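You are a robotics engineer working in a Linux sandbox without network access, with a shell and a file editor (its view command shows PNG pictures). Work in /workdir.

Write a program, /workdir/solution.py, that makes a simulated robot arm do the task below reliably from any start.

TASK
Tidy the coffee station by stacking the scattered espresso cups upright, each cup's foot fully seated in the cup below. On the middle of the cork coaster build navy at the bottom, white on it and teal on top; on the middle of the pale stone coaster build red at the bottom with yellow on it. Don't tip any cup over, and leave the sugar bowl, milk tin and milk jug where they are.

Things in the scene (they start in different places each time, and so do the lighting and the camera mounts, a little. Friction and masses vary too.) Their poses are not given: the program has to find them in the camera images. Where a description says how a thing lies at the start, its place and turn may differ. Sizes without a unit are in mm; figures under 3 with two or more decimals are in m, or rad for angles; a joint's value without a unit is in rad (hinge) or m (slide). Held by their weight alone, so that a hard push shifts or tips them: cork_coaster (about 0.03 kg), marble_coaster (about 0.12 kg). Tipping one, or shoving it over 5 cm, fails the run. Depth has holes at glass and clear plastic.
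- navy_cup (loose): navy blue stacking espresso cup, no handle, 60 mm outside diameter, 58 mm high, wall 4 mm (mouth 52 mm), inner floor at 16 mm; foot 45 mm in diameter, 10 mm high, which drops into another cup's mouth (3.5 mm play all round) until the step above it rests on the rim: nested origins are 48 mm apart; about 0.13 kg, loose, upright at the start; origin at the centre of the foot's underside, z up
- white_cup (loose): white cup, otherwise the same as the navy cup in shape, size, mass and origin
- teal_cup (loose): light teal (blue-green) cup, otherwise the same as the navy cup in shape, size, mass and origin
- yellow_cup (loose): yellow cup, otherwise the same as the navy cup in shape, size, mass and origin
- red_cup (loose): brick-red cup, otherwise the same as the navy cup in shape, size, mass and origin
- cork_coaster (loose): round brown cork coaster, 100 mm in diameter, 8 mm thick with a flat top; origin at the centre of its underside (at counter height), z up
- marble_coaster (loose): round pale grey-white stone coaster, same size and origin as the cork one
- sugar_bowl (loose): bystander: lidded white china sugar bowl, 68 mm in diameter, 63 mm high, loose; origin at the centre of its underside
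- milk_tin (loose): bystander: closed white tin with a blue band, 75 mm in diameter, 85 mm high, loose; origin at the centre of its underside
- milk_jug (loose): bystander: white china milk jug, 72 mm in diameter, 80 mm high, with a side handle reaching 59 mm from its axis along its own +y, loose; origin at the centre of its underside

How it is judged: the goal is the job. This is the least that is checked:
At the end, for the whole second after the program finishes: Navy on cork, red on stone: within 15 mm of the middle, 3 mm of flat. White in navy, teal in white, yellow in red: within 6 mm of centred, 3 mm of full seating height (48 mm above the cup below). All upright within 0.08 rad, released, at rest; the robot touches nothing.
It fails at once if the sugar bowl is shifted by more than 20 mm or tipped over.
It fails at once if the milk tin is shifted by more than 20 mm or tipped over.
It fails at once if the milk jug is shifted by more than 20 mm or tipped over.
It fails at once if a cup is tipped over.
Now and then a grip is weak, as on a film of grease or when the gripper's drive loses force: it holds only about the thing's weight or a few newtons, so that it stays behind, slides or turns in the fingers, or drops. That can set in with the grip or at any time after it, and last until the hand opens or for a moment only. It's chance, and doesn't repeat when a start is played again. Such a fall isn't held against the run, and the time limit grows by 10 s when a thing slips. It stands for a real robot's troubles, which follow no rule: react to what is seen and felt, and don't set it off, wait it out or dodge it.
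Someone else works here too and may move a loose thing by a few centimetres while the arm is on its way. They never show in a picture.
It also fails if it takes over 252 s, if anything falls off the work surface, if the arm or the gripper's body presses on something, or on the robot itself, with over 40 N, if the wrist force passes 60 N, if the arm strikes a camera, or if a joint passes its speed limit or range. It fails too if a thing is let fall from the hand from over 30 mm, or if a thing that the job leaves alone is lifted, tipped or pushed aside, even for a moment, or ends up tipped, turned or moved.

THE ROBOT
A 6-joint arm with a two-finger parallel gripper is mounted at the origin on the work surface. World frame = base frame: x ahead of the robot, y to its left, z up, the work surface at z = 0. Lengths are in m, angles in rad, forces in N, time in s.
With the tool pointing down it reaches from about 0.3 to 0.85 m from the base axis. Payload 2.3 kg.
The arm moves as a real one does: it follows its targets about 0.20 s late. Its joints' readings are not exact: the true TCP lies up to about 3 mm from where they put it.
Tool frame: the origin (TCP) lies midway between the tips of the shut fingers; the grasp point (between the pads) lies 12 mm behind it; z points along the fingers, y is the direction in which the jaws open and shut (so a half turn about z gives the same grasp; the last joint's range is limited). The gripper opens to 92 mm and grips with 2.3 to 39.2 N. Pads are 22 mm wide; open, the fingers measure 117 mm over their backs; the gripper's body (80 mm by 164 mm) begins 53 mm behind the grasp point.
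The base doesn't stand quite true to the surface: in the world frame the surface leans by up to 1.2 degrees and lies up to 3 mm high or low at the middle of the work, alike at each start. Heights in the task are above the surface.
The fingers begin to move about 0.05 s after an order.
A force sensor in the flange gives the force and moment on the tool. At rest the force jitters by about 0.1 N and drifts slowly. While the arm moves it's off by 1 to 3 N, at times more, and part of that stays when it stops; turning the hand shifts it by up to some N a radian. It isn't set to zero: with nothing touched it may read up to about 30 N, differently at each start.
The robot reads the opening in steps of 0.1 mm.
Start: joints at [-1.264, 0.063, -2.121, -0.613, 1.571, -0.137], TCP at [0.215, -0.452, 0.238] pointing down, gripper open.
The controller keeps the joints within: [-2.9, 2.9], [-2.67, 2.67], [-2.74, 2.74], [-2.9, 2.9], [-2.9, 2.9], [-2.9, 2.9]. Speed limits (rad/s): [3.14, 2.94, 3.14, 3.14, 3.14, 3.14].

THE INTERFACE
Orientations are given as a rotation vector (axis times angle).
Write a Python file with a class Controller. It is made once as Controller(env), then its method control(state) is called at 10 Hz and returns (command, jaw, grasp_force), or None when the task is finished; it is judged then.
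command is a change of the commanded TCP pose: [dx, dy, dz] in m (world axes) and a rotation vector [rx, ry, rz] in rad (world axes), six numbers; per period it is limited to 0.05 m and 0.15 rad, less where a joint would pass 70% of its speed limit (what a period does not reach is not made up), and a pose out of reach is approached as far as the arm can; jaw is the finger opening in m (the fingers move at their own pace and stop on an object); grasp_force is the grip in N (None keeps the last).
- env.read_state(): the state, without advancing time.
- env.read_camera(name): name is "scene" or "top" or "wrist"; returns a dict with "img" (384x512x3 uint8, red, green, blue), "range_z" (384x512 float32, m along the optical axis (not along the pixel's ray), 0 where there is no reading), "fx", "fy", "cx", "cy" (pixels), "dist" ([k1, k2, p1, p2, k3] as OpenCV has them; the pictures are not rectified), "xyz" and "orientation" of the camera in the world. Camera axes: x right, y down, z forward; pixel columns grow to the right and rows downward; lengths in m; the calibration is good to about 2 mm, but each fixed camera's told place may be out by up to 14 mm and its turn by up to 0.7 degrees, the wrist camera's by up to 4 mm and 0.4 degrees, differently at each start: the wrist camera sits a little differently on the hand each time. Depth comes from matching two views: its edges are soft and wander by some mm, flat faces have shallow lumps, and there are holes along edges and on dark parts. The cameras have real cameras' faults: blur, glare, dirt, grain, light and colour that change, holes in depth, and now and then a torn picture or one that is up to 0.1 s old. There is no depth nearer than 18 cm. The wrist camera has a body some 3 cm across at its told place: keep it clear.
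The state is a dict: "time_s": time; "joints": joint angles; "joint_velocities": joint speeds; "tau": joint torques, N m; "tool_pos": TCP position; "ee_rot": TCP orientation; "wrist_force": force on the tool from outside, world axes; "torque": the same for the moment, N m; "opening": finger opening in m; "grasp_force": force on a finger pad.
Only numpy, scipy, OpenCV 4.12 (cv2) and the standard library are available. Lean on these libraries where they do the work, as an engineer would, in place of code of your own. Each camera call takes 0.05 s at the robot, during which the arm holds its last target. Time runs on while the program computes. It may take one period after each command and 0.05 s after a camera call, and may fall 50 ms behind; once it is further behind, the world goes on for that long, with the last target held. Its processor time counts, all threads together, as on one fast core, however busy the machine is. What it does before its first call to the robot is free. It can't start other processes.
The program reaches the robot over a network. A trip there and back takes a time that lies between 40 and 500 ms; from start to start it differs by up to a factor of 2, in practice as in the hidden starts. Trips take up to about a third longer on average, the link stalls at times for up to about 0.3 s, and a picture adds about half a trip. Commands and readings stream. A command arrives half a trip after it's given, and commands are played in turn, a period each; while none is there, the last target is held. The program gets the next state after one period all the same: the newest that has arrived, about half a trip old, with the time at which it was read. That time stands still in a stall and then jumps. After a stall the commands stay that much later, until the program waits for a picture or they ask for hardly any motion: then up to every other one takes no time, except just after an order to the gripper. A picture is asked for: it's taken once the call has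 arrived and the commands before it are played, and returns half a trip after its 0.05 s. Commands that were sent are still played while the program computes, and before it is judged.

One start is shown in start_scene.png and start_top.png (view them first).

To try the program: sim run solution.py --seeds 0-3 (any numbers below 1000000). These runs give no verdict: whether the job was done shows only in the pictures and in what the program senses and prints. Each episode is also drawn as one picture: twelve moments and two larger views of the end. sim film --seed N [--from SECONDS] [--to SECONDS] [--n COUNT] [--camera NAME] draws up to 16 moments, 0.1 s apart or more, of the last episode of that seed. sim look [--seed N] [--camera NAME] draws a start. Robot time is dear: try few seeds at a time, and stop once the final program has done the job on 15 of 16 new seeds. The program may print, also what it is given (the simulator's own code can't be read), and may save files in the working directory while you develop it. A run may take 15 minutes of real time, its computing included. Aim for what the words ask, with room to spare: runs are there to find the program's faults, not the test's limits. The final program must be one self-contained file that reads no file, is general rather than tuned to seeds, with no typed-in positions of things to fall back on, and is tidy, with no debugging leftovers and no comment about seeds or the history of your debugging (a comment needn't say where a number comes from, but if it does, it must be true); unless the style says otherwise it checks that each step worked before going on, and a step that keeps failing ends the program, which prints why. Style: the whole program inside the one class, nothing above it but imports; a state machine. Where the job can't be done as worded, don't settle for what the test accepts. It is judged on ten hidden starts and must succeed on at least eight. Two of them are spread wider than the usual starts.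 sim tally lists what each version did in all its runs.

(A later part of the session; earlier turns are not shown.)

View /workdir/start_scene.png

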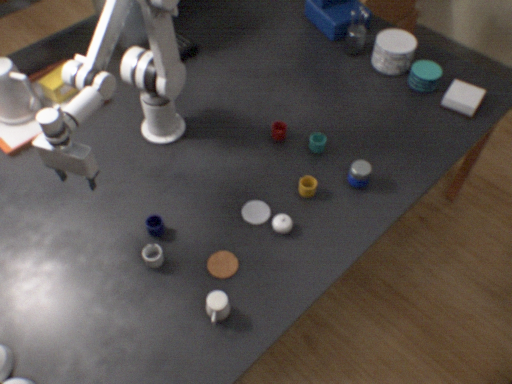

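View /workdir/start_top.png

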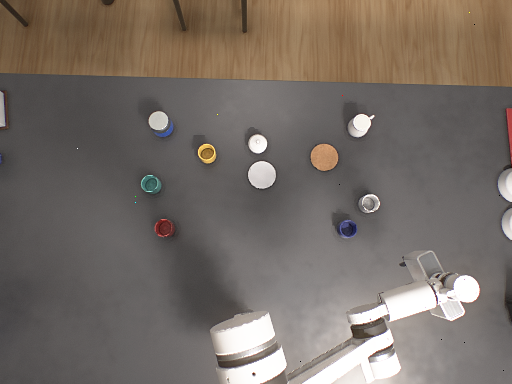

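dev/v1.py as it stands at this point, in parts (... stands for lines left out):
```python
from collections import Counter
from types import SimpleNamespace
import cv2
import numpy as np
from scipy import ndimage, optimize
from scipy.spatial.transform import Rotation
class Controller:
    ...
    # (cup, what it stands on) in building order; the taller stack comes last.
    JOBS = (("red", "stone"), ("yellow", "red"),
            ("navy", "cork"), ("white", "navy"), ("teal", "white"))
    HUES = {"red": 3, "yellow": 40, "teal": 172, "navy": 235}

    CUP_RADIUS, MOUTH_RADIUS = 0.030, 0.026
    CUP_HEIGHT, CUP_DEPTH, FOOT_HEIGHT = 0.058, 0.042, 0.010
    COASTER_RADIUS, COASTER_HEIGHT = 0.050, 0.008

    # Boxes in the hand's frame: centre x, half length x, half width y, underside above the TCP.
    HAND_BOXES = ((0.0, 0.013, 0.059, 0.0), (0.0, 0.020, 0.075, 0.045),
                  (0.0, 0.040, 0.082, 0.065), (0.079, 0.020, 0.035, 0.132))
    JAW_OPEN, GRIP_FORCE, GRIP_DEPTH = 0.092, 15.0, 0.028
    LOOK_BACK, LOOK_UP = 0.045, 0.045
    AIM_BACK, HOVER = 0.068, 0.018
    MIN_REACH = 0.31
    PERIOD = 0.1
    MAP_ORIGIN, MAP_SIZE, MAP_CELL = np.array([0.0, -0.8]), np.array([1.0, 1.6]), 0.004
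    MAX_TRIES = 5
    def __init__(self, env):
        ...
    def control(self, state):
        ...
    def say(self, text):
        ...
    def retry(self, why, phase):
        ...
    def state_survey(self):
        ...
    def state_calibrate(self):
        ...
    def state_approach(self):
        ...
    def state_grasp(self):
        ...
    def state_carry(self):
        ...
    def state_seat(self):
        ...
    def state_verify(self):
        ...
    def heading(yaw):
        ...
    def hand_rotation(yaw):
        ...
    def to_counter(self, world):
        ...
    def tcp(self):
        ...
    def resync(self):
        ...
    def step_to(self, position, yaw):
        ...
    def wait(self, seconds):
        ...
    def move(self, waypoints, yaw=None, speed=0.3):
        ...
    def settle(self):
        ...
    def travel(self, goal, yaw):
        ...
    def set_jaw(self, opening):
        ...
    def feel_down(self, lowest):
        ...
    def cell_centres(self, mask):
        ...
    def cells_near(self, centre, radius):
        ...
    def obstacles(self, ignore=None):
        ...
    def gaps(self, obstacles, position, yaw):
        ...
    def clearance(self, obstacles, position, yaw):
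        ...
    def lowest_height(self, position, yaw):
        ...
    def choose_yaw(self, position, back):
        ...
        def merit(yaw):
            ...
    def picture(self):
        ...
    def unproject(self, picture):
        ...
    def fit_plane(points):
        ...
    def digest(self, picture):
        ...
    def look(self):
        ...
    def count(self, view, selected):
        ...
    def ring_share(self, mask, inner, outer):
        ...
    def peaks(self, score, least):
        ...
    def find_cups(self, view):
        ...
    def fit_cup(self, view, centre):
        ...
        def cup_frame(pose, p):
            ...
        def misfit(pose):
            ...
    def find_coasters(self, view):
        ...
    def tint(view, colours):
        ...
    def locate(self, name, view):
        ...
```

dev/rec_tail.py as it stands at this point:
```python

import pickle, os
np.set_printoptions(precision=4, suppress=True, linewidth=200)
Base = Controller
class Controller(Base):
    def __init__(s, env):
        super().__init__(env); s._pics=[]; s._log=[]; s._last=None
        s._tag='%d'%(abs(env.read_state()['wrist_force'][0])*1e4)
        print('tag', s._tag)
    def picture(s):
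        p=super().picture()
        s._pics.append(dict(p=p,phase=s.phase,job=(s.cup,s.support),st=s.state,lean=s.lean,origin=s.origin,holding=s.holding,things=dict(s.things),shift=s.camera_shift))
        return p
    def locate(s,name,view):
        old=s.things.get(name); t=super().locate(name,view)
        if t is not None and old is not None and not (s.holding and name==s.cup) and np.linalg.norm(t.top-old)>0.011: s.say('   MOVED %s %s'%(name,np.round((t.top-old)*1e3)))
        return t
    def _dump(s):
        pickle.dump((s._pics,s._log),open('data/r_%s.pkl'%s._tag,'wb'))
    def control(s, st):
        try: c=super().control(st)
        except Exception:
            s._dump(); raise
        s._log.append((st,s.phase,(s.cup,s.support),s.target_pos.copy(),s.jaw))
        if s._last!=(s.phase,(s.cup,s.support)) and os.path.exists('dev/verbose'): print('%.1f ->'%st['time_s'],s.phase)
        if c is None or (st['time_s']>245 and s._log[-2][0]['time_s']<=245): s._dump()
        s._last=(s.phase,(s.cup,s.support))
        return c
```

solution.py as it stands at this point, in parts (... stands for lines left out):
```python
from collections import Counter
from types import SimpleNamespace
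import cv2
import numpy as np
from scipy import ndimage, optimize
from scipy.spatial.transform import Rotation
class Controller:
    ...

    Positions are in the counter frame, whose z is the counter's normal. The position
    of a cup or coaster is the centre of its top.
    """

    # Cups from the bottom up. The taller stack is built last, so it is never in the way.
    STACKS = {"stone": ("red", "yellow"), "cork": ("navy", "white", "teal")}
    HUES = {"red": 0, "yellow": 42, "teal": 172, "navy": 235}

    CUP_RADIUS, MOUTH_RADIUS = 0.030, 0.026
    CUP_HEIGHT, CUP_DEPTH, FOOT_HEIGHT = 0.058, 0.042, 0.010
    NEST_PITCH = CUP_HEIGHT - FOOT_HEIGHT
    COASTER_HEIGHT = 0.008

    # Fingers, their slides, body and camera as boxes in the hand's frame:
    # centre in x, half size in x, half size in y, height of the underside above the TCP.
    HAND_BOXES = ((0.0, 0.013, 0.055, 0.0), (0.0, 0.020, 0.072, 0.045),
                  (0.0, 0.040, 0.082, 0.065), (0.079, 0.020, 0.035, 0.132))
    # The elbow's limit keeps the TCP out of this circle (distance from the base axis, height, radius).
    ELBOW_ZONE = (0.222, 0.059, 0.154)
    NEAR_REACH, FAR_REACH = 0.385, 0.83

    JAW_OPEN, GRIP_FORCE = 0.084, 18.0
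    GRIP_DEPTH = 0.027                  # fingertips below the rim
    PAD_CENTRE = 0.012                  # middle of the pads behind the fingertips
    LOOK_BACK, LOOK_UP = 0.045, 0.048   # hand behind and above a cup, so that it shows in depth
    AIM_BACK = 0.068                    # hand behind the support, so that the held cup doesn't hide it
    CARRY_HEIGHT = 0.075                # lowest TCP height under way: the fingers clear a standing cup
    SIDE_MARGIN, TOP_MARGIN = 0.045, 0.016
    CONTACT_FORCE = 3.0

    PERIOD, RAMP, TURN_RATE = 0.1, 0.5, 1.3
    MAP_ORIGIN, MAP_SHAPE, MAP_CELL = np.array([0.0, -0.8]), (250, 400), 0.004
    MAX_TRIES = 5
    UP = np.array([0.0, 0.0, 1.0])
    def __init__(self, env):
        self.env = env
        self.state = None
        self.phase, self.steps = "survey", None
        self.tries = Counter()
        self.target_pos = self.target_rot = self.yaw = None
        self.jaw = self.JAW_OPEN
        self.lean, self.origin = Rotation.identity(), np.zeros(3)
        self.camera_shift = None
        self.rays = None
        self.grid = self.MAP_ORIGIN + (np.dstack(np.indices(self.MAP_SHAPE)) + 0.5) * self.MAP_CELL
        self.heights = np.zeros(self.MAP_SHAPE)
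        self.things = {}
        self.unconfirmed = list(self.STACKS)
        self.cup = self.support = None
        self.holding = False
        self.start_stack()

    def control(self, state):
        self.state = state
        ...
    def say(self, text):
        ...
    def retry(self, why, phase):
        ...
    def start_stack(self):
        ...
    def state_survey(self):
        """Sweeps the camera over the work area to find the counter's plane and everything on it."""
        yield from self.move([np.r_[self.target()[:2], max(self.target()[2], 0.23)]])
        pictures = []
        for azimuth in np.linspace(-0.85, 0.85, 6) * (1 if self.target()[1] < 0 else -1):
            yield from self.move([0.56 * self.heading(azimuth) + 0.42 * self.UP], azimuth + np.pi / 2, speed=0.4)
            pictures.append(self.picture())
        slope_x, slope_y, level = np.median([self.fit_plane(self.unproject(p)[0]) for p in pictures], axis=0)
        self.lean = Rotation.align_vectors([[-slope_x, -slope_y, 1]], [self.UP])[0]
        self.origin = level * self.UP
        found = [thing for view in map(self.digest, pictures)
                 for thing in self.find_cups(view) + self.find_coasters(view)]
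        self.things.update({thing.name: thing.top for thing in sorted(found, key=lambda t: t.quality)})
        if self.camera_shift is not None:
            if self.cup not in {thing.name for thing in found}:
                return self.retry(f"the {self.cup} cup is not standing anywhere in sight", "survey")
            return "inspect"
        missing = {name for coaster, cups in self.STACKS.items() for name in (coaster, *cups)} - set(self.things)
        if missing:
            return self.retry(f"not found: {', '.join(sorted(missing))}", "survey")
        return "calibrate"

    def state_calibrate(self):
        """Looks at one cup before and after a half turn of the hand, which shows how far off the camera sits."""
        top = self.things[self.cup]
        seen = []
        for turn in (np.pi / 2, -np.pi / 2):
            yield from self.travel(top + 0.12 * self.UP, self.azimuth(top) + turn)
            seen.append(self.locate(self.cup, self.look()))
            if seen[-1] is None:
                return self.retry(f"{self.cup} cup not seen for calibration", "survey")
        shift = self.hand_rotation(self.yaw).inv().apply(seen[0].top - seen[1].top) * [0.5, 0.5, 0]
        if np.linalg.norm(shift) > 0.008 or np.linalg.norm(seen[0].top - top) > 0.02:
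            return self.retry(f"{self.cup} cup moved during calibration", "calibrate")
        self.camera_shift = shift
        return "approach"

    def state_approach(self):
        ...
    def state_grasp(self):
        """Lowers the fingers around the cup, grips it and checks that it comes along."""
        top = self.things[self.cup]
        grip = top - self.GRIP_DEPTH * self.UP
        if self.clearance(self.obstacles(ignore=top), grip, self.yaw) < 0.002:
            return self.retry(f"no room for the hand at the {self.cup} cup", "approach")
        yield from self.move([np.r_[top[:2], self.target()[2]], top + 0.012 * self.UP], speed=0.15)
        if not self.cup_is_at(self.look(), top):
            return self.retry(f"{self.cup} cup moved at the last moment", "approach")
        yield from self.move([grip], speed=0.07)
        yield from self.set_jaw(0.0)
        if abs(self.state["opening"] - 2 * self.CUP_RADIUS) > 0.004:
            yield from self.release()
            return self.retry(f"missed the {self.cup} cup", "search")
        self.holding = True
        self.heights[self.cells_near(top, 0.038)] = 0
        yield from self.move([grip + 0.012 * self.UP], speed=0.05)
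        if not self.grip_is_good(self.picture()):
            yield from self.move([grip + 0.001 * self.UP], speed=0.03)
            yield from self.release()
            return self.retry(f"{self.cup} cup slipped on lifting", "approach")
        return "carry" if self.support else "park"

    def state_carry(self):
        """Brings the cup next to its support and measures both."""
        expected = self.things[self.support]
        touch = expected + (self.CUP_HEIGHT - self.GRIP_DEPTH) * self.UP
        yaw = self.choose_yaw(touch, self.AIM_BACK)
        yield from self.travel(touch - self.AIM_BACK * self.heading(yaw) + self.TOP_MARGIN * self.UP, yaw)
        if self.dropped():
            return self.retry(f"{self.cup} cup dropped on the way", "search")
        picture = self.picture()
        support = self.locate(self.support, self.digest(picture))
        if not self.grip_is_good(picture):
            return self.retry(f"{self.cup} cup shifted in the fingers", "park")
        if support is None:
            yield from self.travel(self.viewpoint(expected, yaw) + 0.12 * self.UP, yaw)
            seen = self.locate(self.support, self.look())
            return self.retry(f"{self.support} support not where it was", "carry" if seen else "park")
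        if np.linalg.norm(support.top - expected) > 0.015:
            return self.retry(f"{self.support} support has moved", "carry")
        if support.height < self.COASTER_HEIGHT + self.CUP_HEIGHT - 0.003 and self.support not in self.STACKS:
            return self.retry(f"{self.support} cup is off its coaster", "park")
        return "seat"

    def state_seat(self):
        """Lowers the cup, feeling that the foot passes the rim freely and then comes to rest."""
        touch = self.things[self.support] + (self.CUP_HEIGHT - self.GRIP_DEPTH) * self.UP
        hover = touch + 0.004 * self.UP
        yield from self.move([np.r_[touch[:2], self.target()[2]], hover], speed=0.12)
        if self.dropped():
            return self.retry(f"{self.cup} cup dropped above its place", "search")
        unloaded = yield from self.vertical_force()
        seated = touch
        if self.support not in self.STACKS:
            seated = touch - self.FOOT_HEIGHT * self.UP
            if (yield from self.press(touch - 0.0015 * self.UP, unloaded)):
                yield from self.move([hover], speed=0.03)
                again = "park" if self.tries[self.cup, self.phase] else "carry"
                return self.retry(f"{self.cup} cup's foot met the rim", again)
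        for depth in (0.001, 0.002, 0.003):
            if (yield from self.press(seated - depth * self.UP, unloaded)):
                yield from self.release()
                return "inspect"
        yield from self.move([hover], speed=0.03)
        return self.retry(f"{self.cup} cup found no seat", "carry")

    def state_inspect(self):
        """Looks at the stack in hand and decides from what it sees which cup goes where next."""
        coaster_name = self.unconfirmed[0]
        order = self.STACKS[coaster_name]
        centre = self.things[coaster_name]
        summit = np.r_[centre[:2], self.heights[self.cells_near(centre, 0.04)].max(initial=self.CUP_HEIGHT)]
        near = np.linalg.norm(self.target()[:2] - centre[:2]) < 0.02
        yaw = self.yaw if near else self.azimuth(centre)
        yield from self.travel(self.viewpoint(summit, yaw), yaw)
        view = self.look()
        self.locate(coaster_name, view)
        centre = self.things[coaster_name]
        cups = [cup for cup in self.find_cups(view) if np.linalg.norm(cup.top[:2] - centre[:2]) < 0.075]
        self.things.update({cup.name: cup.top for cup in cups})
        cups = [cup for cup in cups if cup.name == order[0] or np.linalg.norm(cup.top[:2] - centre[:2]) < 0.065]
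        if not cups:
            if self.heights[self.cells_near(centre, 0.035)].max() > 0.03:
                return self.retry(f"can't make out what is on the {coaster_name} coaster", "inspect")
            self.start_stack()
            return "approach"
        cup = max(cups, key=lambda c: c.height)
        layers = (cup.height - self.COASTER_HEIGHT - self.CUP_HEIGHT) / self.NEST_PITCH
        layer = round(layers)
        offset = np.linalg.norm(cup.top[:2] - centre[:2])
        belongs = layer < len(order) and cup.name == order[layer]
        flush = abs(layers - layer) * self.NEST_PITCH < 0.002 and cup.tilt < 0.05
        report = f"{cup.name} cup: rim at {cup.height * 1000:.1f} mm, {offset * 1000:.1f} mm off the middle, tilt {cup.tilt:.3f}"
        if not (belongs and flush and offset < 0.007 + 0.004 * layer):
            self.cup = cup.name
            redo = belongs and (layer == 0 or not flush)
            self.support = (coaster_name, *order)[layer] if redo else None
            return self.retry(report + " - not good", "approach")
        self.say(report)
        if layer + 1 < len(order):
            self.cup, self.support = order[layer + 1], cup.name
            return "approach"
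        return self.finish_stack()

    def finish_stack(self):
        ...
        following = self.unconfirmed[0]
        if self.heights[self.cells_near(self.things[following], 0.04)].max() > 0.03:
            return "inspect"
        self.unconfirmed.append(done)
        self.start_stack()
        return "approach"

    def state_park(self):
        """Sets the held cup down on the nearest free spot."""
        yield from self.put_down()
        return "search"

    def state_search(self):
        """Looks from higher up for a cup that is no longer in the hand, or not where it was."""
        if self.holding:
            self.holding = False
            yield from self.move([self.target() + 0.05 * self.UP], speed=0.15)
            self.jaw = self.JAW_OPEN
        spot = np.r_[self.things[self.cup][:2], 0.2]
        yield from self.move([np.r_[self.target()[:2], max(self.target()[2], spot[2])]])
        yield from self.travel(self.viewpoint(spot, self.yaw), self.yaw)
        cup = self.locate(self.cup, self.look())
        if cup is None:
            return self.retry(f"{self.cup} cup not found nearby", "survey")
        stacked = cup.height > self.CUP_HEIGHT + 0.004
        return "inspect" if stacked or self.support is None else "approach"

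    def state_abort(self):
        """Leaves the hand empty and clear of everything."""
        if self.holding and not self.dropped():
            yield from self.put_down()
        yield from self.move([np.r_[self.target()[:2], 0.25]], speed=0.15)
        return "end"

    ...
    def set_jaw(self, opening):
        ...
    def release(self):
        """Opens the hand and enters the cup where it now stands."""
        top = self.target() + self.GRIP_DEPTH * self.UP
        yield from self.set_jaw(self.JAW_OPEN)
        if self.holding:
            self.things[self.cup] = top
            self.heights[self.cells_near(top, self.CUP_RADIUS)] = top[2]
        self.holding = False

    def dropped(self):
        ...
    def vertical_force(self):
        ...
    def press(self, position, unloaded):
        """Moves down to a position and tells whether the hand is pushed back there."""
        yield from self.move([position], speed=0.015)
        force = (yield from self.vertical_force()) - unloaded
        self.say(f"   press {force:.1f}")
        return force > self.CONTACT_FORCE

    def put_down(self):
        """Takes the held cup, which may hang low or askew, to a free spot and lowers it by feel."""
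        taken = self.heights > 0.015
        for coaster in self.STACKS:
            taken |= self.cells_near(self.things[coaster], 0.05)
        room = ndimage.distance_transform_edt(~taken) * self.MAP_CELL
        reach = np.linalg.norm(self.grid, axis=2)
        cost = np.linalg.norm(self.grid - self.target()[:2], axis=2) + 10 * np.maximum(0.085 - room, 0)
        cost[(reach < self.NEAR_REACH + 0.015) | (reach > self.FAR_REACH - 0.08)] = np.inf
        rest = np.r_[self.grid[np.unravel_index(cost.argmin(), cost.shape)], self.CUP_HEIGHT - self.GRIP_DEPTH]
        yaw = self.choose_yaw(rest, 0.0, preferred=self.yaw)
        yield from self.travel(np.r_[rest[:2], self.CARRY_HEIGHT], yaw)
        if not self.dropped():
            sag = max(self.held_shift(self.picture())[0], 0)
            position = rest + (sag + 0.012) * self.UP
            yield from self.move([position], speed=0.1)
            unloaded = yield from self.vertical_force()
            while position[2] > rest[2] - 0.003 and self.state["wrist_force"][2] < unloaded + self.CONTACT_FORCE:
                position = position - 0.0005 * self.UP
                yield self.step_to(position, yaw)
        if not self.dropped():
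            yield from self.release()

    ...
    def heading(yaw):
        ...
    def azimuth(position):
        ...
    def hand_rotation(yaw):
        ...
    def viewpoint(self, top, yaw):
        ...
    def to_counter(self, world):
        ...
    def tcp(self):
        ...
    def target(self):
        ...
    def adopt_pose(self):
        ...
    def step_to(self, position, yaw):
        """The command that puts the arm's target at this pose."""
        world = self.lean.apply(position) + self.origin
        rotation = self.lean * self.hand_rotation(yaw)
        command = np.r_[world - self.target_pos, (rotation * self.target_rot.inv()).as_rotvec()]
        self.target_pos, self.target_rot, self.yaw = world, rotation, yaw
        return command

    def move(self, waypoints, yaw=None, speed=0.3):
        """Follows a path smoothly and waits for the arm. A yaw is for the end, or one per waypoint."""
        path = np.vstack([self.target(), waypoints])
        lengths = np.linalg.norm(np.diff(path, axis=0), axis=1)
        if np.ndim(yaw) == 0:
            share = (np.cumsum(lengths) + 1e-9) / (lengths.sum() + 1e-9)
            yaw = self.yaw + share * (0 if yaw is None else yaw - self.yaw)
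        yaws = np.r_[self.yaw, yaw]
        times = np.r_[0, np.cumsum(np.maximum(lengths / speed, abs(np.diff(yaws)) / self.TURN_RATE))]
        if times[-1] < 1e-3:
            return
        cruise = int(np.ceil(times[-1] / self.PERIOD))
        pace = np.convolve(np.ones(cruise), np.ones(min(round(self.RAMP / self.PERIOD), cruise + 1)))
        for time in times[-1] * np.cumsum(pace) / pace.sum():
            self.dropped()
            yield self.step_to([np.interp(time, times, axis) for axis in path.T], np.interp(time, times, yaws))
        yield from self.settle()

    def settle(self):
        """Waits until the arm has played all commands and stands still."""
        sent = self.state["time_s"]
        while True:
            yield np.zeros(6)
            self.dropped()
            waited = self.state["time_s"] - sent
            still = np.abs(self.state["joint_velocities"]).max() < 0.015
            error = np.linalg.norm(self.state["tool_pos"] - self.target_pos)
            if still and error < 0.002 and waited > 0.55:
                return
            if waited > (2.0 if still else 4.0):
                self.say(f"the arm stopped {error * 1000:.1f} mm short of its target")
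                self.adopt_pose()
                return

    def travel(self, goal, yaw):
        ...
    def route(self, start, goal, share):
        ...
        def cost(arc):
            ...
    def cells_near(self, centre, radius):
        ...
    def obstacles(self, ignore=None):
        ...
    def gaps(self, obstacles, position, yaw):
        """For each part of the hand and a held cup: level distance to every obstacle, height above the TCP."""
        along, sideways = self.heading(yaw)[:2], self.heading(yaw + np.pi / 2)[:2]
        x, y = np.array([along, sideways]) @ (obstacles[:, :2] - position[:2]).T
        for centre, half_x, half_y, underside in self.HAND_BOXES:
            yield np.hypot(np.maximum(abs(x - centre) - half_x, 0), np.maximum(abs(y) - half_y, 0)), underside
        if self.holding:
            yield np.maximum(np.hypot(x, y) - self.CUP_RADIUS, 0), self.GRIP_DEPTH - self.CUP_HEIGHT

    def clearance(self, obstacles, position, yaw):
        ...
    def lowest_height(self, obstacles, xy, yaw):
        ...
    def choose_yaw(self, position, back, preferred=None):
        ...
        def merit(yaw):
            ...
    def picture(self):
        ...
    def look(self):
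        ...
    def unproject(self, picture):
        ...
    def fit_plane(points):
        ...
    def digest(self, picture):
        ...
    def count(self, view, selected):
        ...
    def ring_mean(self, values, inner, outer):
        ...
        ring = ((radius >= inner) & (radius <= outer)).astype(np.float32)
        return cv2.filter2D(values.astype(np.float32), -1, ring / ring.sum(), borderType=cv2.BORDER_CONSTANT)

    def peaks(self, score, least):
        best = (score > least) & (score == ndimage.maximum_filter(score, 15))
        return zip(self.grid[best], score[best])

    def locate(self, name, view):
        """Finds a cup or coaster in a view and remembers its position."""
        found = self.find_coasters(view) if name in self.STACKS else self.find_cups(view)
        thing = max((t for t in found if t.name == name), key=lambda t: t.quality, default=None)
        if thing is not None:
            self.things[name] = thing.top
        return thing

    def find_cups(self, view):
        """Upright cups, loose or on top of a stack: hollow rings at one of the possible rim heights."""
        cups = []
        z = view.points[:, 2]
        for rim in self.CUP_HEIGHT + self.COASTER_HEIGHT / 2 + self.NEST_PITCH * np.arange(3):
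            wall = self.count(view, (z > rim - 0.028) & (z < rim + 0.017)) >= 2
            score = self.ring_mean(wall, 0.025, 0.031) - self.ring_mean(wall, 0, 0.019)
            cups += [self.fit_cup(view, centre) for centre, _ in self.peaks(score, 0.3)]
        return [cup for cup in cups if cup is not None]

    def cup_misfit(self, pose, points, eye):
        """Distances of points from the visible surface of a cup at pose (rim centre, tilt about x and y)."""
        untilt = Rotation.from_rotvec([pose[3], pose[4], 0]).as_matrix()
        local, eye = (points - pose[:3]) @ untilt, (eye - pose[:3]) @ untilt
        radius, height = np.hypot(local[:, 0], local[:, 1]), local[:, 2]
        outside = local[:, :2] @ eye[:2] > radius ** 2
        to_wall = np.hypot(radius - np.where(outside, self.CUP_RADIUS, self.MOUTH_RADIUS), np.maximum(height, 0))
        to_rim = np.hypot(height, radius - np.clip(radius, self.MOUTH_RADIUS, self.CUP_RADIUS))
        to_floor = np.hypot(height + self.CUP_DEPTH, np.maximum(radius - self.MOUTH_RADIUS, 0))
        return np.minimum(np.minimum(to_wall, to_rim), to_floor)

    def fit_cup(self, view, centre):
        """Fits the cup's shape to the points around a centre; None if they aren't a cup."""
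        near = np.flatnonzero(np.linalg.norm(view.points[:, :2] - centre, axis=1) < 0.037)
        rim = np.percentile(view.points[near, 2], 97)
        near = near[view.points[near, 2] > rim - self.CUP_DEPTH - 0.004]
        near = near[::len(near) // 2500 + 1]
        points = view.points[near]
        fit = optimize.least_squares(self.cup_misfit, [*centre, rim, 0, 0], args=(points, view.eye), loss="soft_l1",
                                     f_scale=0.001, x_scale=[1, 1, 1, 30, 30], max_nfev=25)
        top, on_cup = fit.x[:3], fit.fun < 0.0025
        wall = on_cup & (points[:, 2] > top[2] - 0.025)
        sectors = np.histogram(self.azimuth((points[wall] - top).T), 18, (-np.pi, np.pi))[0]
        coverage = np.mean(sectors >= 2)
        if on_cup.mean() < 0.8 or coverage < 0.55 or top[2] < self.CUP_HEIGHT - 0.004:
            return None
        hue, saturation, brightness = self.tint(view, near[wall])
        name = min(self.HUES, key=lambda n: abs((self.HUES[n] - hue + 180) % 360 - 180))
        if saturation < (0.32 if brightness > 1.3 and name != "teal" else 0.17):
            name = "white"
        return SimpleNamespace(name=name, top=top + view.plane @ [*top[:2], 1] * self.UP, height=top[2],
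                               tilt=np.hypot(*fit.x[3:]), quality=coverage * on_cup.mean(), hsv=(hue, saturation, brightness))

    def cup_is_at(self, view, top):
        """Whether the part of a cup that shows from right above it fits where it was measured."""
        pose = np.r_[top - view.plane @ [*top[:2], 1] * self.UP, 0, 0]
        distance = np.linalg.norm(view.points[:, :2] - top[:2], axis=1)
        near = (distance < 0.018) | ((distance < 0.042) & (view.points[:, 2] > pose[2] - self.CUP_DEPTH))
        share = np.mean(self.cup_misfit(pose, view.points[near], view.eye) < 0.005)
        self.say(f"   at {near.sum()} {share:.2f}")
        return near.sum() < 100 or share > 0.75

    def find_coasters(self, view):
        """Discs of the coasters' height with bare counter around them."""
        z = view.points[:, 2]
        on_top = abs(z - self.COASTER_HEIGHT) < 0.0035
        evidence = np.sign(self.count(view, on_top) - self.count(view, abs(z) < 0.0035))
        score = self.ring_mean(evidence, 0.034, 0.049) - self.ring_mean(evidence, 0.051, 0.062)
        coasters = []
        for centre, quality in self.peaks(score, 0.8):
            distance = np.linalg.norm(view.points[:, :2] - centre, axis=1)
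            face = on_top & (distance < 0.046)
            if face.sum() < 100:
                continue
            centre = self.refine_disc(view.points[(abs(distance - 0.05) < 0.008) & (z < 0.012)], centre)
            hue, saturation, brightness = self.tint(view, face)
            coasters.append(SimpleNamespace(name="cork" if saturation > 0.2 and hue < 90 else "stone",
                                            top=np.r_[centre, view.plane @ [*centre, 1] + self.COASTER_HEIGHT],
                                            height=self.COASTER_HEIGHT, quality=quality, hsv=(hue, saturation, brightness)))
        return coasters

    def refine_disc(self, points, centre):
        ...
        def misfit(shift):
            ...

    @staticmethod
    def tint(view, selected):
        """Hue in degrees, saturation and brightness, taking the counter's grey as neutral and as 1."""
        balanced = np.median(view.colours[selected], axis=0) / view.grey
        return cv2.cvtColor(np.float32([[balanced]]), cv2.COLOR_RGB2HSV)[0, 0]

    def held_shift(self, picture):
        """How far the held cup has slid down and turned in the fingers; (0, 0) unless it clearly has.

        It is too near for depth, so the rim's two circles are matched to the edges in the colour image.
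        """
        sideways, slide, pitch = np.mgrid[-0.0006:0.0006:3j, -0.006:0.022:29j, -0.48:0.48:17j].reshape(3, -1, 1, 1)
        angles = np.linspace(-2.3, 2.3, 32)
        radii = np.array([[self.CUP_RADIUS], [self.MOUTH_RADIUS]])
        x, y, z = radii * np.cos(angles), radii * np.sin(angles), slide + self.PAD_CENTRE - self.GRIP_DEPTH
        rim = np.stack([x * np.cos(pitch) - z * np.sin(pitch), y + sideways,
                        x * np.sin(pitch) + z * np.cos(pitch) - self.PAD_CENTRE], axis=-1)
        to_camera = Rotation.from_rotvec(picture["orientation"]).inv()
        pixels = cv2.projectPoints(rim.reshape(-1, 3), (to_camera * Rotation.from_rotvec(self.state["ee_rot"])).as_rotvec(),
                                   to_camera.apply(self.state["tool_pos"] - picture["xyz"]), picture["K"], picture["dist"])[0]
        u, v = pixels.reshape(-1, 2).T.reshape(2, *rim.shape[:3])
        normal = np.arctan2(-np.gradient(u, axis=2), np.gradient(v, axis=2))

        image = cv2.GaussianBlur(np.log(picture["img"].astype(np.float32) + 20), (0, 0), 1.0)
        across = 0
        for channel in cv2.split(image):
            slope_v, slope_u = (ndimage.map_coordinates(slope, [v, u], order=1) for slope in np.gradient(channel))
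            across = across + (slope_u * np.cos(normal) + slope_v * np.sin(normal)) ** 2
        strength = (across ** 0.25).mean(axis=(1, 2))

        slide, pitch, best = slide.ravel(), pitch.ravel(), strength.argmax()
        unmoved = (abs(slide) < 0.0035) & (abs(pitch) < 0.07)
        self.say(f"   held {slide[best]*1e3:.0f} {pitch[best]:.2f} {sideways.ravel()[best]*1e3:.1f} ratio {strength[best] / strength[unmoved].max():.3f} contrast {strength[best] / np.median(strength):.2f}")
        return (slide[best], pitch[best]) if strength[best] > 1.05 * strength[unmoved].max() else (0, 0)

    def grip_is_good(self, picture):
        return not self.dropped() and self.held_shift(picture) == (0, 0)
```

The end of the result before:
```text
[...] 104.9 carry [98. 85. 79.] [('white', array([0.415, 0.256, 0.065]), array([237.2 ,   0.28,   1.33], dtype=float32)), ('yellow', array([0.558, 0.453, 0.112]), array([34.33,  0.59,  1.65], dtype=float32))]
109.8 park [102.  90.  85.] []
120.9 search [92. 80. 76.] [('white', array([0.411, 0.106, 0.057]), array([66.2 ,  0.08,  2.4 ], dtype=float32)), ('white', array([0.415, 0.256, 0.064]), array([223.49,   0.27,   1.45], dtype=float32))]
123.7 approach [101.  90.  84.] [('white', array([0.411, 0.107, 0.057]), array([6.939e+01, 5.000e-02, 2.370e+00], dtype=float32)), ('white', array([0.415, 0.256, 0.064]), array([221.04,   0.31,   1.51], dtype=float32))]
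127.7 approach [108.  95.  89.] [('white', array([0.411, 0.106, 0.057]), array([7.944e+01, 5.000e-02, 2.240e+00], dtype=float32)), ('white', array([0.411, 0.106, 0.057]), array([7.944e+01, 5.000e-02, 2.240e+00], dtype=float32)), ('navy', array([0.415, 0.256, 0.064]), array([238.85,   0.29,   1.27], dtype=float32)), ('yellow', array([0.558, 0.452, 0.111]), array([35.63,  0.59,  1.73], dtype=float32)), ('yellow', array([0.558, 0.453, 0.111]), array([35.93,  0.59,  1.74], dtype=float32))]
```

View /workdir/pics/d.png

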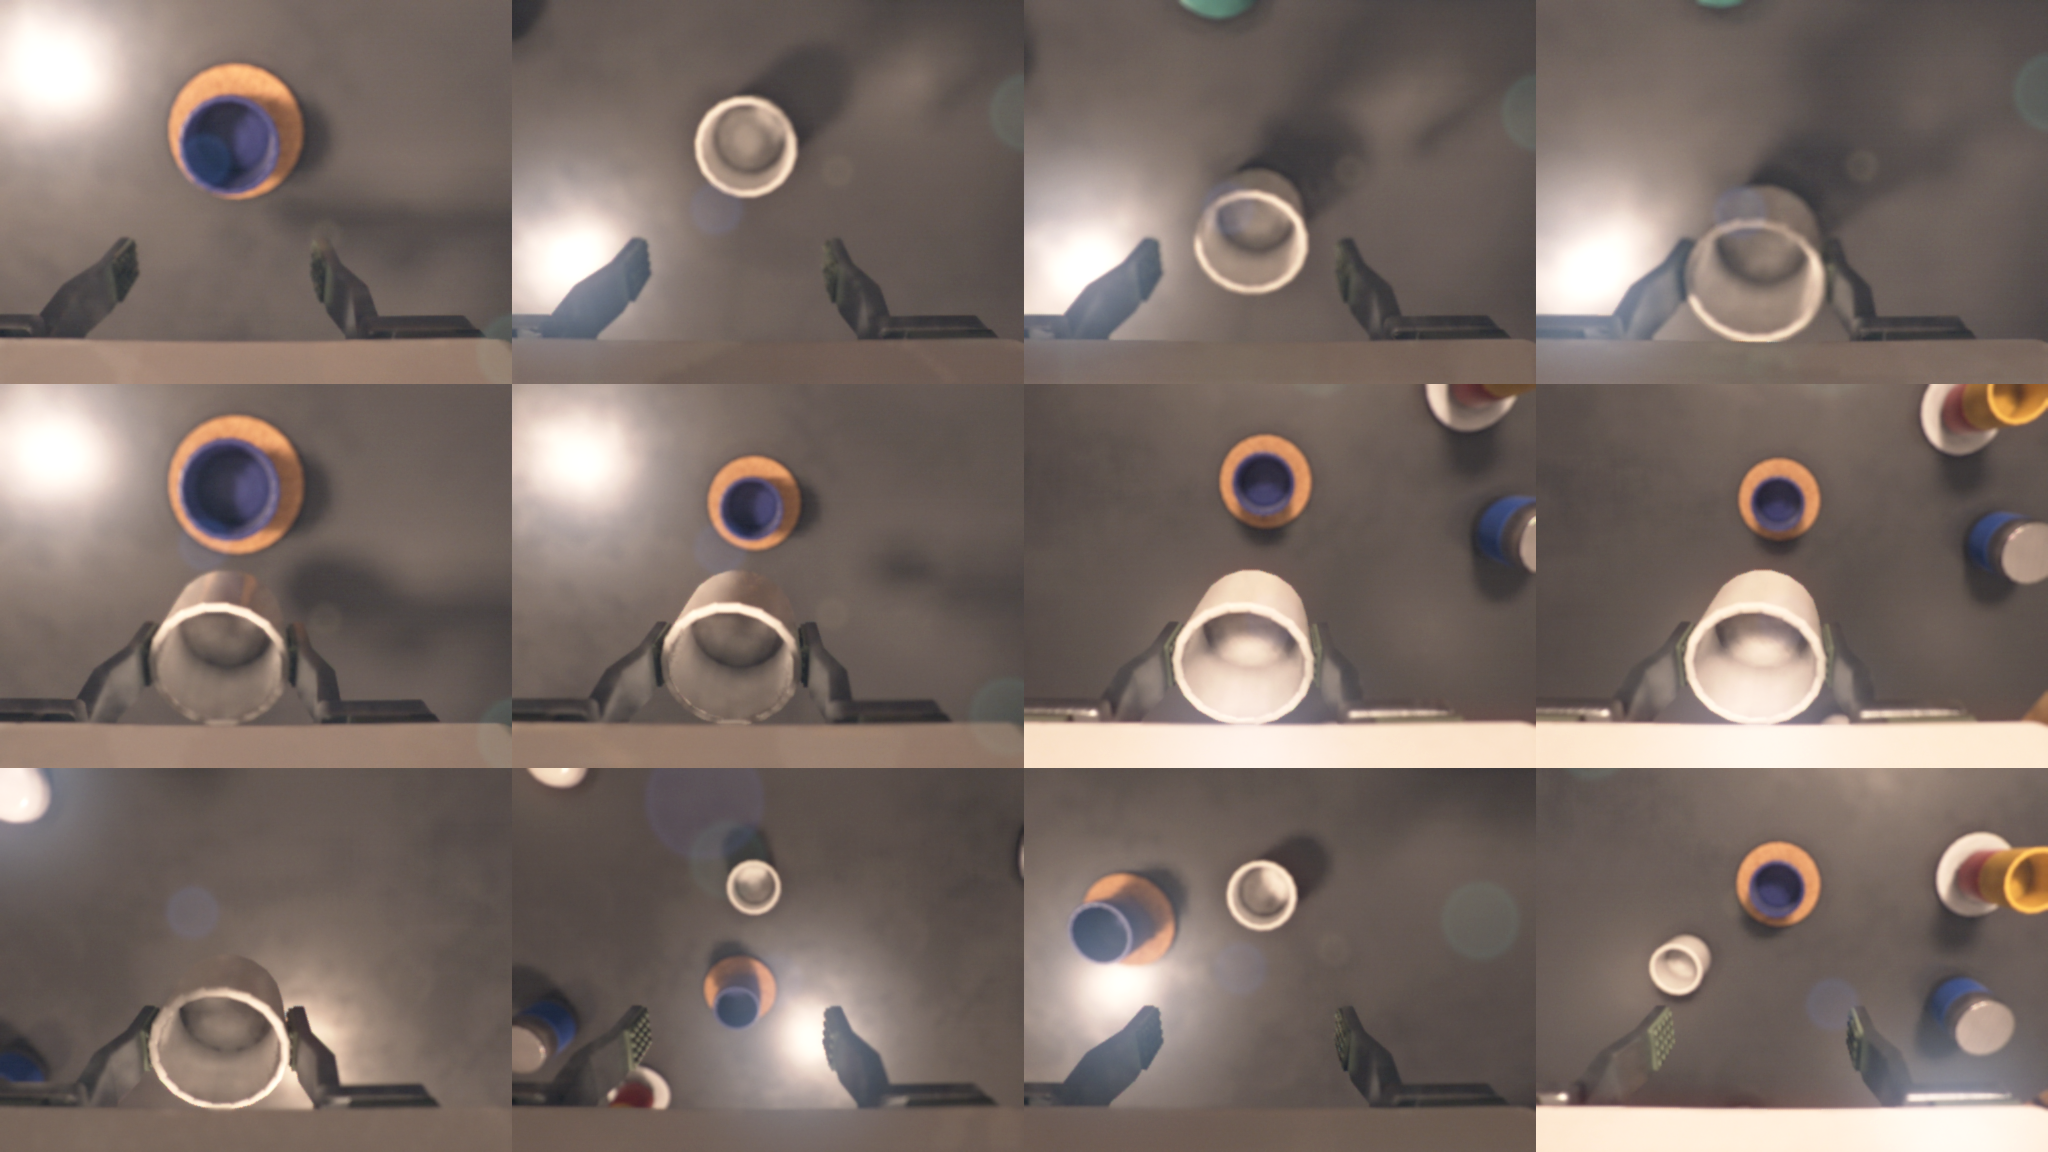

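```bash
cd /workdir; cat > dev/t4.py <<'E'
import sys;sys.path.insert(0,'.')
import pickle,glob,numpy as np,collections
from solution import Controller
np.set_printoptions(precision=2, suppress=True, linewidth=200)
S=collections.defaultdict(list)
for f in glob.glob('data/r_*.pkl'):
    pics,log=pickle.load(open(f,'rb'))
    th=[p for p in pics if p['things']][0]['things']
    print(f,{k:(round(float(np.hypot(*v[:2])),2),round(float(np.arctan2(v[1],v[0])),2)) for k,v in th.items()})
    for p in pics:
        C=Controller(None);C.lean=pics[-1]['lean'];C.origin=pics[-1]['origin']
        v=C.digest(p['p'])
        for t in C.find_cups(v)+C.find_coasters(v):
            n=t.name
            if n=='white' and t.hsv[1]>.24: n='navy'
            d=np.linalg.norm(v.points[:,:2]-t.top[:2],axis=1)
            m=(d<.046)&(abs(v.points[:,2]-.008)<.0035) if n in C.STACKS else (d<.032)&(v.points[:,2]>t.height-.046)
            l=np.log(np.median(v.colours[m],axis=0)/v.grey)
            S[n].append([l[0]-l[1],l[2]-l[1],l[1],np.log(np.median(v.colours[m,1]))])
for k,v in S.items(): print(k,len(v),*np.percentile(v,[0,3,50,97,100],axis=0).T)
pickle.dump(dict(S),open('data/col.pk','wb'))
E
python3 dev/t4.py
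```

```text
data/r_2782.pkl {'navy': (0.64, 0.14), 'yellow': (0.47, 0.18), 'white': (0.69, 0.68), 'red': (0.71, -0.79), 'teal': (0.43, 0.42), 'stone': (0.44, -0.47), 'cork': (0.57, -0.2)}
data/r_24504.pkl {'yellow': (0.53, -0.59), 'stone': (0.71, -0.14), 'navy': (0.6, 0.07), 'white': (0.71, 0.56), 'teal': (0.7, 0.19), 'red': (0.44, 0.46), 'cork': (0.49, -0.34)}
data/r_7701.pkl {'stone': (0.43, -0.59), 'red': (0.43, -0.17), 'navy': (0.66, -0.5), 'white': (0.71, -0.15), 'yellow': (0.55, 0.34), 'teal': (0.59, 0.53), 'cork': (0.63, 0.79)}
data/r_81701.pkl {'yellow': (0.53, 0.21), 'teal': (0.51, 0.44), 'red': (0.65, 0.76), 'white': (0.69, -0.14), 'navy': (0.57, -0.47), 'stone': (0.47, -0.6), 'cork': (0.66, 0.06)}
data/r_11888.pkl {'white': (0.7, 0.11), 'navy': (0.66, -0.26), 'red': (0.71, 0.6), 'yellow': (0.58, -0.68), 'teal': (0.46, -0.19), 'cork': (0.55, 0.14), 'stone': (0.52, 0.48)}
data/r_32677.pkl {'navy': (0.52, 0.02), 'red': (0.57, -0.81), 'white': (0.54, -0.32), 'yellow': (0.64, 0.45), 'teal': (0.69, -0.29), 'cork': (0.49, 0.55), 'stone': (0.72, 0.68)}
data/r_18623.pkl {'white': (0.59, 0.6), 'yellow': (0.53, 0.37), 'navy': (0.6, 0.1), 'red': (0.48, -0.75), 'stone': (0.67, -0.53), 'teal': (0.57, -0.07), 'cork': (0.7, 0.28)}
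data/r_2844.pkl {'red': (0.54, -0.58), 'teal': (0.47, -0.27), 'navy': (0.57, 0.79), 'yellow': (0.6, 0.33), 'white': (0.59, -0.4), 'cork': (0.51, 0.11), 'stone': (0.44, 0.4)}
data/r_30560.pkl {'teal': (0.72, 0.8), 'yellow': (0.57, -0.56), 'navy': (0.46, 0.66), 'white': (0.55, -0.01), 'red': (0.51, -0.4), 'stone': (0.64, 0.23), 'cork': (0.61, -0.26)}
red 88 [0.21 0.5  0.91 1.15 1.21] [-0.16 -0.14  0.03  0.23  0.26] [-1.47 -1.23 -0.76 -0.26 -0.17] [3.   3.3  3.82 4.28 4.45]
stone 114 [-0.13 -0.1  -0.01  0.04  0.15] [-0.07 -0.06  0.01  0.1   0.13] [0.19 0.31 0.78 1.05 1.12] [4.75 4.78 5.28 5.53 5.54]
cork 126 [0.02 0.11 0.24 0.31 0.33] [-0.46 -0.41 -0.32 -0.22 -0.06] [-0.17 -0.03  0.43  0.74  0.78] [4.13 4.45 4.99 5.28 5.38]
yellow 80 [0.19 0.21 0.25 0.33 0.34] [-1.34 -1.1  -0.72 -0.42 -0.26] [-0.12 -0.09  0.22  0.52  0.56] [4.3  4.35 4.75 5.14 5.2 ]
navy 78 [-0.25 -0.21 -0.07  0.12  0.32] [0.21 0.23 0.46 0.69 0.73] [-1.42 -1.11 -0.56  0.07  0.13] [2.64 3.26 4.02 4.51 4.62]
teal 70 [-0.77 -0.73 -0.59 -0.45 -0.38] [-0.09 -0.08 -0.04  0.03  0.04] [-0.18 -0.11  0.18  0.47  0.49] [4.25 4.42 4.69 5.07 5.13]
white 80 [-0.07 -0.06  0.01  0.1   0.28] [-0.07 -0.06 -0.02  0.03  0.2 ] [0.05 0.13 0.52 0.8  0.82] [4.63 4.75 5.04 5.39 5.41]
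```

```bash
cd /workdir; python3 - <<'E'
s=open('solution.py').read()
def rep(a,b,n=1):
    global s
    assert s.count(a)==n,(a,s.count(a))
    s=s.replace(a,b)
def between(a,b,new):
    global s
    i=s.index(a);j=s.index(b,i);s=s[:i]+new+s[j:]
rep('''    HUES = {"red": 0, "yellow": 42, "teal": 172, "navy": 235}
''','''    # Colours relative to the counter's grey, as logarithms: red / green, blue / green, green.
    CUP_COLOURS = {"red": (0.9, 0.0, -0.75), "yellow": (0.25, -0.75, 0.2), "navy": (-0.07, 0.48, -0.55),
                   "teal": (-0.6, -0.04, 0.2), "white": (0.0, 0.0, 0.5)}
    COASTER_COLOURS = {"cork": (0.24, -0.32, 0.45), "stone": (0.0, 0.0, 0.75)}
    HAZE = (0.0, 0.0, 0.3)              # what glare fades a colour towards
''')
rep("COASTER_HEIGHT = 0.008","COASTER_RADIUS, COASTER_HEIGHT = 0.050, 0.008")
rep("0.084, 18.0","0.084, 15.0")
rep("AIM_BACK = 0.068 ","AIM_BACK = 0.076 ")
rep("        self.holding = False\n        self.start_stack()","        self.holding = False\n        self.sag = 0.0                  # how far the held cup may hang below where it was gripped\n        self.start_stack()")
between("        pictures = []\n","    def state_calibrate",'''        repeats = self.tries[self.cup, "survey"]
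        sweep = np.linspace(-0.9, 0.9, 6 + repeats) * (1 + 0.08 * repeats)
        pictures = []
        for azimuth in sweep if self.target()[1] < 0 else -sweep:
            yield from self.move([0.56 * self.heading(azimuth) + 0.42 * self.UP], azimuth + np.pi / 2, speed=0.4)
            pictures.append(self.picture())
        slope_x, slope_y, level = np.median([self.fit_plane(self.unproject(p)[0]) for p in pictures], axis=0)
        self.lean = Rotation.align_vectors([[-slope_x, -slope_y, 1]], [self.UP])[0]
        self.origin = level * self.UP
        seen = self.recognise(*map(self.digest, pictures))
        if self.camera_shift is not None:
            if self.cup not in seen:
                return self.retry(f"the {self.cup} cup is not standing anywhere in sight", "survey")
            return "inspect"
        missing = {*self.CUP_COLOURS, *self.COASTER_COLOURS} - set(seen)
        if missing:
            self.things.clear()
            return self.retry(f"not found: {', '.join(sorted(missing))}", "survey")
        return "calibrate"

''')
rep('''        self.heights[self.cells_near(top, 0.038)] = 0
        yield from self.move([grip + 0.012 * self.UP], speed=0.05)
        if not self.grip_is_good(self.picture()):
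            yield from self.move([grip + 0.001 * self.UP], speed=0.03)
            yield from self.release()
            return self.retry(f"{self.cup} cup slipped on lifting", "approach")
''','''        nested = top[2] > self.CUP_HEIGHT + self.NEST_PITCH - self.FOOT_HEIGHT
        self.heights[self.cells_near(top, 0.038)] = top[2] - self.NEST_PITCH if nested else 0
        yield from self.move([grip + 0.012 * self.UP], speed=0.05)
        slide, pitch = self.held_shift(self.picture())
        if self.dropped():
            return self.retry(f"{self.cup} cup dropped on lifting", "search")
        if slide > 0 and not pitch:
            yield from self.move([grip + min(slide, 0.012) * self.UP], speed=0.03)
            yield from self.release()
            self.things[self.cup] = top
            return self.retry(f"{self.cup} cup slipped on lifting", "approach")
        if slide or pitch:
            return self.retry(f"{self.cup} cup sits askew in the fingers", "park")
''')
rep('''        if not self.grip_is_good(picture):
            return self.retry(f"{self.cup} cup shifted in the fingers", "park")
''','''        if any(self.held_shift(picture)):
            return self.retry(f"{self.cup} cup shifted in the fingers", "park")
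''')
rep('''        if self.dropped():
            return self.retry(f"{self.cup} cup dropped on the way", "search")
        picture = self.picture()
''','''        if self.dropped():
            return self.retry(f"{self.cup} cup dropped on the way", "search")
        picture = self.picture()
''')
between("        seated = touch\n","    def state_inspect",'''        seated, blocked = touch, False
        if self.support not in self.STACKS:
            seated = touch - self.FOOT_HEIGHT * self.UP
            blocked = yield from self.press(touch - 0.0015 * self.UP, unloaded)
        if not blocked:
            for depth in (0.001, 0.002, 0.003):
                if (yield from self.press(seated - depth * self.UP, unloaded)):
                    yield from self.release()
                    return "inspect"
        yield from self.move([hover], speed=0.03)
        self.sag = self.GRIP_DEPTH
        again = "park" if self.tries[self.cup, "seat"] else "carry"
        return self.retry(f"{self.cup} cup " + ("met the rim" if blocked else "found no seat"), again)

''')
between("        view = self.look()\n        self.locate(coaster_name","        layers =",'''        seen = self.recognise(self.look())
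        centre = self.things[coaster_name]
        offsets = {name: np.linalg.norm(seen[name].top[:2] - centre[:2]) for name in self.CUP_COLOURS if name in seen}
        on_coaster = [name for name, offset in offsets.items() if offset < 2 * self.CUP_RADIUS + 0.01]
        if not on_coaster:
            if self.is_occupied(coaster_name):
                return self.retry(f"can't make out what is on the {coaster_name} coaster", "survey")
            self.start_stack()
            return "approach"
        name = max(on_coaster, key=lambda n: seen[n].height - offsets[n])
        cup, offset = seen[name], offsets[name]
''')
between("        offset = np.linalg.norm(cup.top[:2] - centre[:2])","    def state_park",'''        belongs = layer < len(order) and name == order[layer]
        flush = abs(layers - layer) * self.NEST_PITCH < 0.002 and cup.tilt < 0.05
        report = f"{name} cup: rim at {cup.height * 1000:.1f} mm, {offset * 1000:.1f} mm off the middle"
        if not (belongs and flush and offset < 0.007 + 0.004 * layer):
            redo = belongs and (layer == 0 or not flush)
            self.cup, self.support = name, (coaster_name, *order)[layer] if redo else None
            return self.retry(report + ", has to be moved", "approach")
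        self.say(report)
        if layer + 1 < len(order):
            self.cup, self.support = order[layer + 1], name
            return "approach"
        return self.finish_stack()

    def is_occupied(self, coaster):
        return self.heights[self.cells_near(self.things[coaster], self.CUP_RADIUS + 0.005)].max() > 0.03

    def finish_stack(self):
        """Moves on to the next stack; the first gets a second look once the other is built."""
        done = self.unconfirmed.pop(0)
        if not self.unconfirmed:
            self.say("both stacks are built")
            return "end"
        if self.is_occupied(self.unconfirmed[0]):
            return "inspect"
        self.unconfirmed.append(done)
        self.start_stack()
        return "approach"

''')
rep('''        if self.holding:
            self.holding = False
            yield from self.move([self.target() + 0.05 * self.UP], speed=0.15)
            self.jaw = self.JAW_OPEN
        spot = np.r_[self.things[self.cup][:2], 0.2]
        yield from self.move([np.r_[self.target()[:2], max(self.target()[2], spot[2])]])
''','''        self.holding = False
        spot = np.r_[self.things[self.cup][:2], 0.2]
        yield from self.move([np.r_[self.target()[:2], max(self.target()[2], spot[2])]])
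        self.jaw = self.JAW_OPEN
''')
rep('''            yield from self.put_down()
        yield from self.move([np.r_''','''            yield from self.put_down()
        self.holding = False
        yield from self.move([np.r_''')
rep('''        yield from self.move([position], speed=0.015)
        force = (yield from self.vertical_force()) - unloaded
''','''        yield from self.move([position], speed=0.015, slack=0.0035)
        force = (yield from self.vertical_force()) - unloaded
''')
rep("taken |= self.cells_near(self.things[coaster], 0.05)","taken |= self.cells_near(self.things[coaster], self.COASTER_RADIUS)")
rep('''        yaw = self.choose_yaw(rest, 0.0, preferred=self.yaw)
''','''        yaw = self.choose_yaw(rest, 0.0, preferred=self.yaw)
        self.sag = self.GRIP_DEPTH
''')
rep('''            sag = max(self.held_shift(self.picture())[0], 0)
            position = rest + (sag + 0.012) * self.UP
''','''            self.held_shift(self.picture())
            position = rest + (self.sag + 0.008) * self.UP
''')
rep("def move(self, waypoints, yaw=None, speed=0.3):","def move(self, waypoints, yaw=None, speed=0.3, slack=0.002):")
rep('''"""Follows a path smoothly and waits for the arm. A yaw is for the end, or one per waypoint."""''','''"""Follows a path smoothly and waits for the arm; stops early if the cup drops.

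        The yaw is the one at the end, or one per waypoint.
        """''')
rep('''            self.dropped()
            yield self.step_to''','''            if self.dropped():
                break
            yield self.step_to''')
rep("yield from self.settle()","yield from self.settle(slack)")
rep("def settle(self):","def settle(self, slack):")
rep("error < 0.002 and","error < slack and")
rep("self.GRIP_DEPTH - self.CUP_HEIGHT\n","self.GRIP_DEPTH - self.CUP_HEIGHT - self.sag\n")
between("    def locate(","    def find_cups",'''    def locate(self, name, view):
        return self.recognise(view).get(name)

    def recognise(self, *views):
        """The cups and coasters in the views by name; their positions are remembered."""
        seen = {}
        for find, palette in ((self.find_cups, self.CUP_COLOURS), (self.find_coasters, self.COASTER_COLOURS)):
            groups = []
            for thing in sorted((t for view in views for t in find(view)), key=lambda t: -t.quality):
                same = [group for group in groups if np.linalg.norm(group[0].top - thing.top) < 0.025]
                if same:
                    same[0].append(thing)
                else:
                    groups.append([thing])
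            costs = np.array([[self.name_cost(group, name, colour) for name, colour in palette.items()]
                              for group in groups]).reshape(-1, len(palette))
            for row, column in zip(*optimize.linear_sum_assignment(costs)):
                if costs[row, column] < 0.45:
                    seen[list(palette)[column]] = groups[row][0]
        self.things.update({name: thing.top for name, thing in seen.items()})
        return seen

    def name_cost(self, sightings, name, colour):
        """How badly a name fits a thing, by its colour and by where that name was last seen."""
        fade = np.linspace(-0.3, 0.5, 9)[:, None]
        shades = (1 - fade) * colour + fade * self.HAZE
        seen = np.median([thing.colour for thing in sightings], axis=0)
        cost = np.linalg.norm((shades - seen) * [1, 1, 0.35], axis=1).min()
        if name in self.things:
            cost -= 0.4 * np.exp(-(np.linalg.norm(sightings[0].top - self.things[name]) / 0.035) ** 2)
        return cost

''')
between("        hue, saturation, brightness = self.tint(view, near[wall])","    def cup_is_at",'''        return SimpleNamespace(top=top + view.plane @ [*top[:2], 1] * self.UP, height=top[2], tilt=np.hypot(*fit.x[3:]),
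                               colour=self.tint(view, near[on_cup]), quality=coverage * on_cup.mean())

''')
between("        score = self.ring_mean(evidence, 0.034","    def held_shift",'''        inside = self.ring_mean(evidence, 0.034, self.COASTER_RADIUS - 0.001)
        outside = self.ring_mean(evidence, self.COASTER_RADIUS + 0.001, 0.062)
        coasters = []
        for centre, quality in self.peaks((inside - outside) * (inside > 0.3), 0.8):
            beyond = np.linalg.norm(view.points[:, :2] - centre, axis=1) - self.COASTER_RADIUS
            centre = self.refine_disc(view.points[(abs(beyond) < 0.008) & (z < 0.012)], centre)
            coasters.append(SimpleNamespace(top=np.r_[centre, view.plane @ [*centre, 1] + self.COASTER_HEIGHT],
                                            colour=self.tint(view, on_top & (beyond < -0.004)), quality=quality))
        return coasters

    def refine_disc(self, points, centre):
        """Fits the coaster's step to the points along its edge."""
        def misfit(shift):
            inside = self.COASTER_RADIUS - np.linalg.norm(points[:, :2] - centre - shift, axis=1)
            return points[:, 2] - self.COASTER_HEIGHT * (1 + np.tanh(inside / 0.0015)) / 2

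        fit = optimize.least_squares(misfit, [0, 0], bounds=(-0.006, 0.006), x_scale=0.001, gtol=None, max_nfev=12)
        return centre + fit.x

    @staticmethod
    def tint(view, selected):
        """The colour of some points, in the terms of CUP_COLOURS."""
        red, green, blue = np.log((np.median(view.colours[selected], axis=0) + 1) / (view.grey + 1))
        return np.array([red - green, blue - green, green])

''')
rep("if support.height < self.COASTER_HEIGHT + self.CUP_HEIGHT - 0.003 and self.support not in self.STACKS:","if self.support not in self.STACKS and support.height < self.COASTER_HEIGHT + self.CUP_HEIGHT - 0.003:")
i=s.index("        slide, pitch, best = slide.ravel()")
s=s[:i]+'''        slide, pitch, best = slide.ravel(), pitch.ravel(), strength.argmax()
        slid, turned = abs(slide) > 0.0035, abs(pitch) > 0.07
        moved = strength[best] > 1.05 * strength[~slid & ~turned].max()
        self.say(f"   held {slide[best]*1e3:.0f} {pitch[best]:.2f} {sideways.ravel()[best]*1e3:.1f} ratio {strength[best] / strength[~slid & ~turned].max():.3f} contrast {strength[best] / np.median(strength):.2f}")
        self.sag = max(slide[best], 0) + self.CUP_RADIUS * abs(pitch[best]) if moved else 0.0
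        return (slide[best] * slid[best], pitch[best] * turned[best]) if moved else (0.0, 0.0)
'''
rep('''        if slide > 0 and not pitch:
            yield from self.move([grip + min(slide, 0.012) * self.UP], speed=0.03)
''','''        if slide > 0.008:
            yield from self.move([grip + 0.002 * self.UP], speed=0.03, slack=0.0035)
''')
open('solution.py','w').write(s)
E
cat > dev/rec_tail.py <<'E'

import pickle, os
np.set_printoptions(precision=4, suppress=True, linewidth=200)
Base = Controller
class Controller(Base):
    def __init__(s, env):
        super().__init__(env); s._pics=[]; s._log=[]; s._last=None
        s._tag='%d'%(abs(env.read_state()['wrist_force'][0])*1e4)
        print('tag', s._tag)
    def picture(s):
        p=super().picture()
        if len(s._pics)<42: s._pics.append(dict(p=p,phase=s.phase,job=(s.cup,s.support),st=s.state,lean=s.lean,origin=s.origin,holding=s.holding,things=dict(s.things)))
        return p
    def recognise(s,*v):
        old=dict(s.things); seen=super().recognise(*v)
        for n,t in seen.items():
            if n in old and np.linalg.norm(t.top-old[n])>0.012: s.say('   MOVED %s %s'%(n,np.round((t.top-old[n])*1e3)))
        return seen
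    def _dump(s):
        pickle.dump((s._pics,s._log),open('data/r_%s.pkl'%s._tag,'wb'))
    def control(s, st):
        try: c=super().control(st)
        except Exception:
            s._dump(); raise
        s._log.append((st,s.phase,s.cup,s.target_pos.copy(),s.jaw))
        if s._last!=(s.phase,s.cup) and os.path.exists('dev/verbose'): print('%.1f ->'%st['time_s'],s.phase,s.cup,s.support)
        if c is None or (st['time_s']>245 and s._log[-2][0]['time_s']<=245): s._dump()
        s._last=(s.phase,s.cup)
        return c
E
cat > dev/t5.py <<'E'
import sys;sys.path.insert(0,'.')
import pickle,glob,numpy as np
from solution import Controller
for f in glob.glob('data/r_*.pkl'):
    pics,log=pickle.load(open(f,'rb'))
    C=Controller(None);C.lean=pics[-1]['lean'];C.origin=pics[-1]['origin']
    seen=C.recognise(*[C.digest(p['p']) for p in pics[:6]])
    ref=pics[6]['things']; out=[len(seen),round(max(np.linalg.norm(seen[n].top-ref[n]) for n in seen)*1e3)]
    bad=[];n=0
    for p in pics[6:]:
        v=C.digest(p['p']);C.things=dict(p['things']);a=C.recognise(v);C.things={};b=C.recognise(v)
        for k,t in a.items():
            n+=1
            d=np.linalg.norm(t.top-p['things'][k])
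            if d>.012: bad.append((k,round(p['st']['time_s']),round(d*1e3)))
            if k not in b or np.linalg.norm(b[k].top-t.top)>.001: bad.append(('colour-only',k,t.colour.round(2)))
    print(f,out,n,bad)
E
python3 dev/t5.py
```

```text
data/r_2782.pkl [7, 0] 43 [('colour-only', 'stone', array([ 0.03, -0.04,  0.41])), ('colour-only', 'cork', array([ 0.04, -0.01,  0.73])), ('navy', 78, 17), ('colour-only', 'yellow', array([ 0.1 , -0.06,  0.62]))]
data/r_24504.pkl [7, 3] 37 []
data/r_7701.pkl [7, 1] 46 []
data/r_81701.pkl [7, 0] 39 []
data/r_11888.pkl [7, 0] 56 []
data/r_32677.pkl [7, 0] 74 [('colour-only', 'red', array([ 0.21,  0.26, -0.18])), ('navy', 66, 23), ('white', 128, 150), ('colour-only', 'cork', array([ 0.09, -0.03,  0.4 ]))]
data/r_18623.pkl [7, 0] 39 []
data/r_2844.pkl [7, 0] 64 [('navy', 90, 18)]
data/r_30560.pkl [7, 0] 56 []
```

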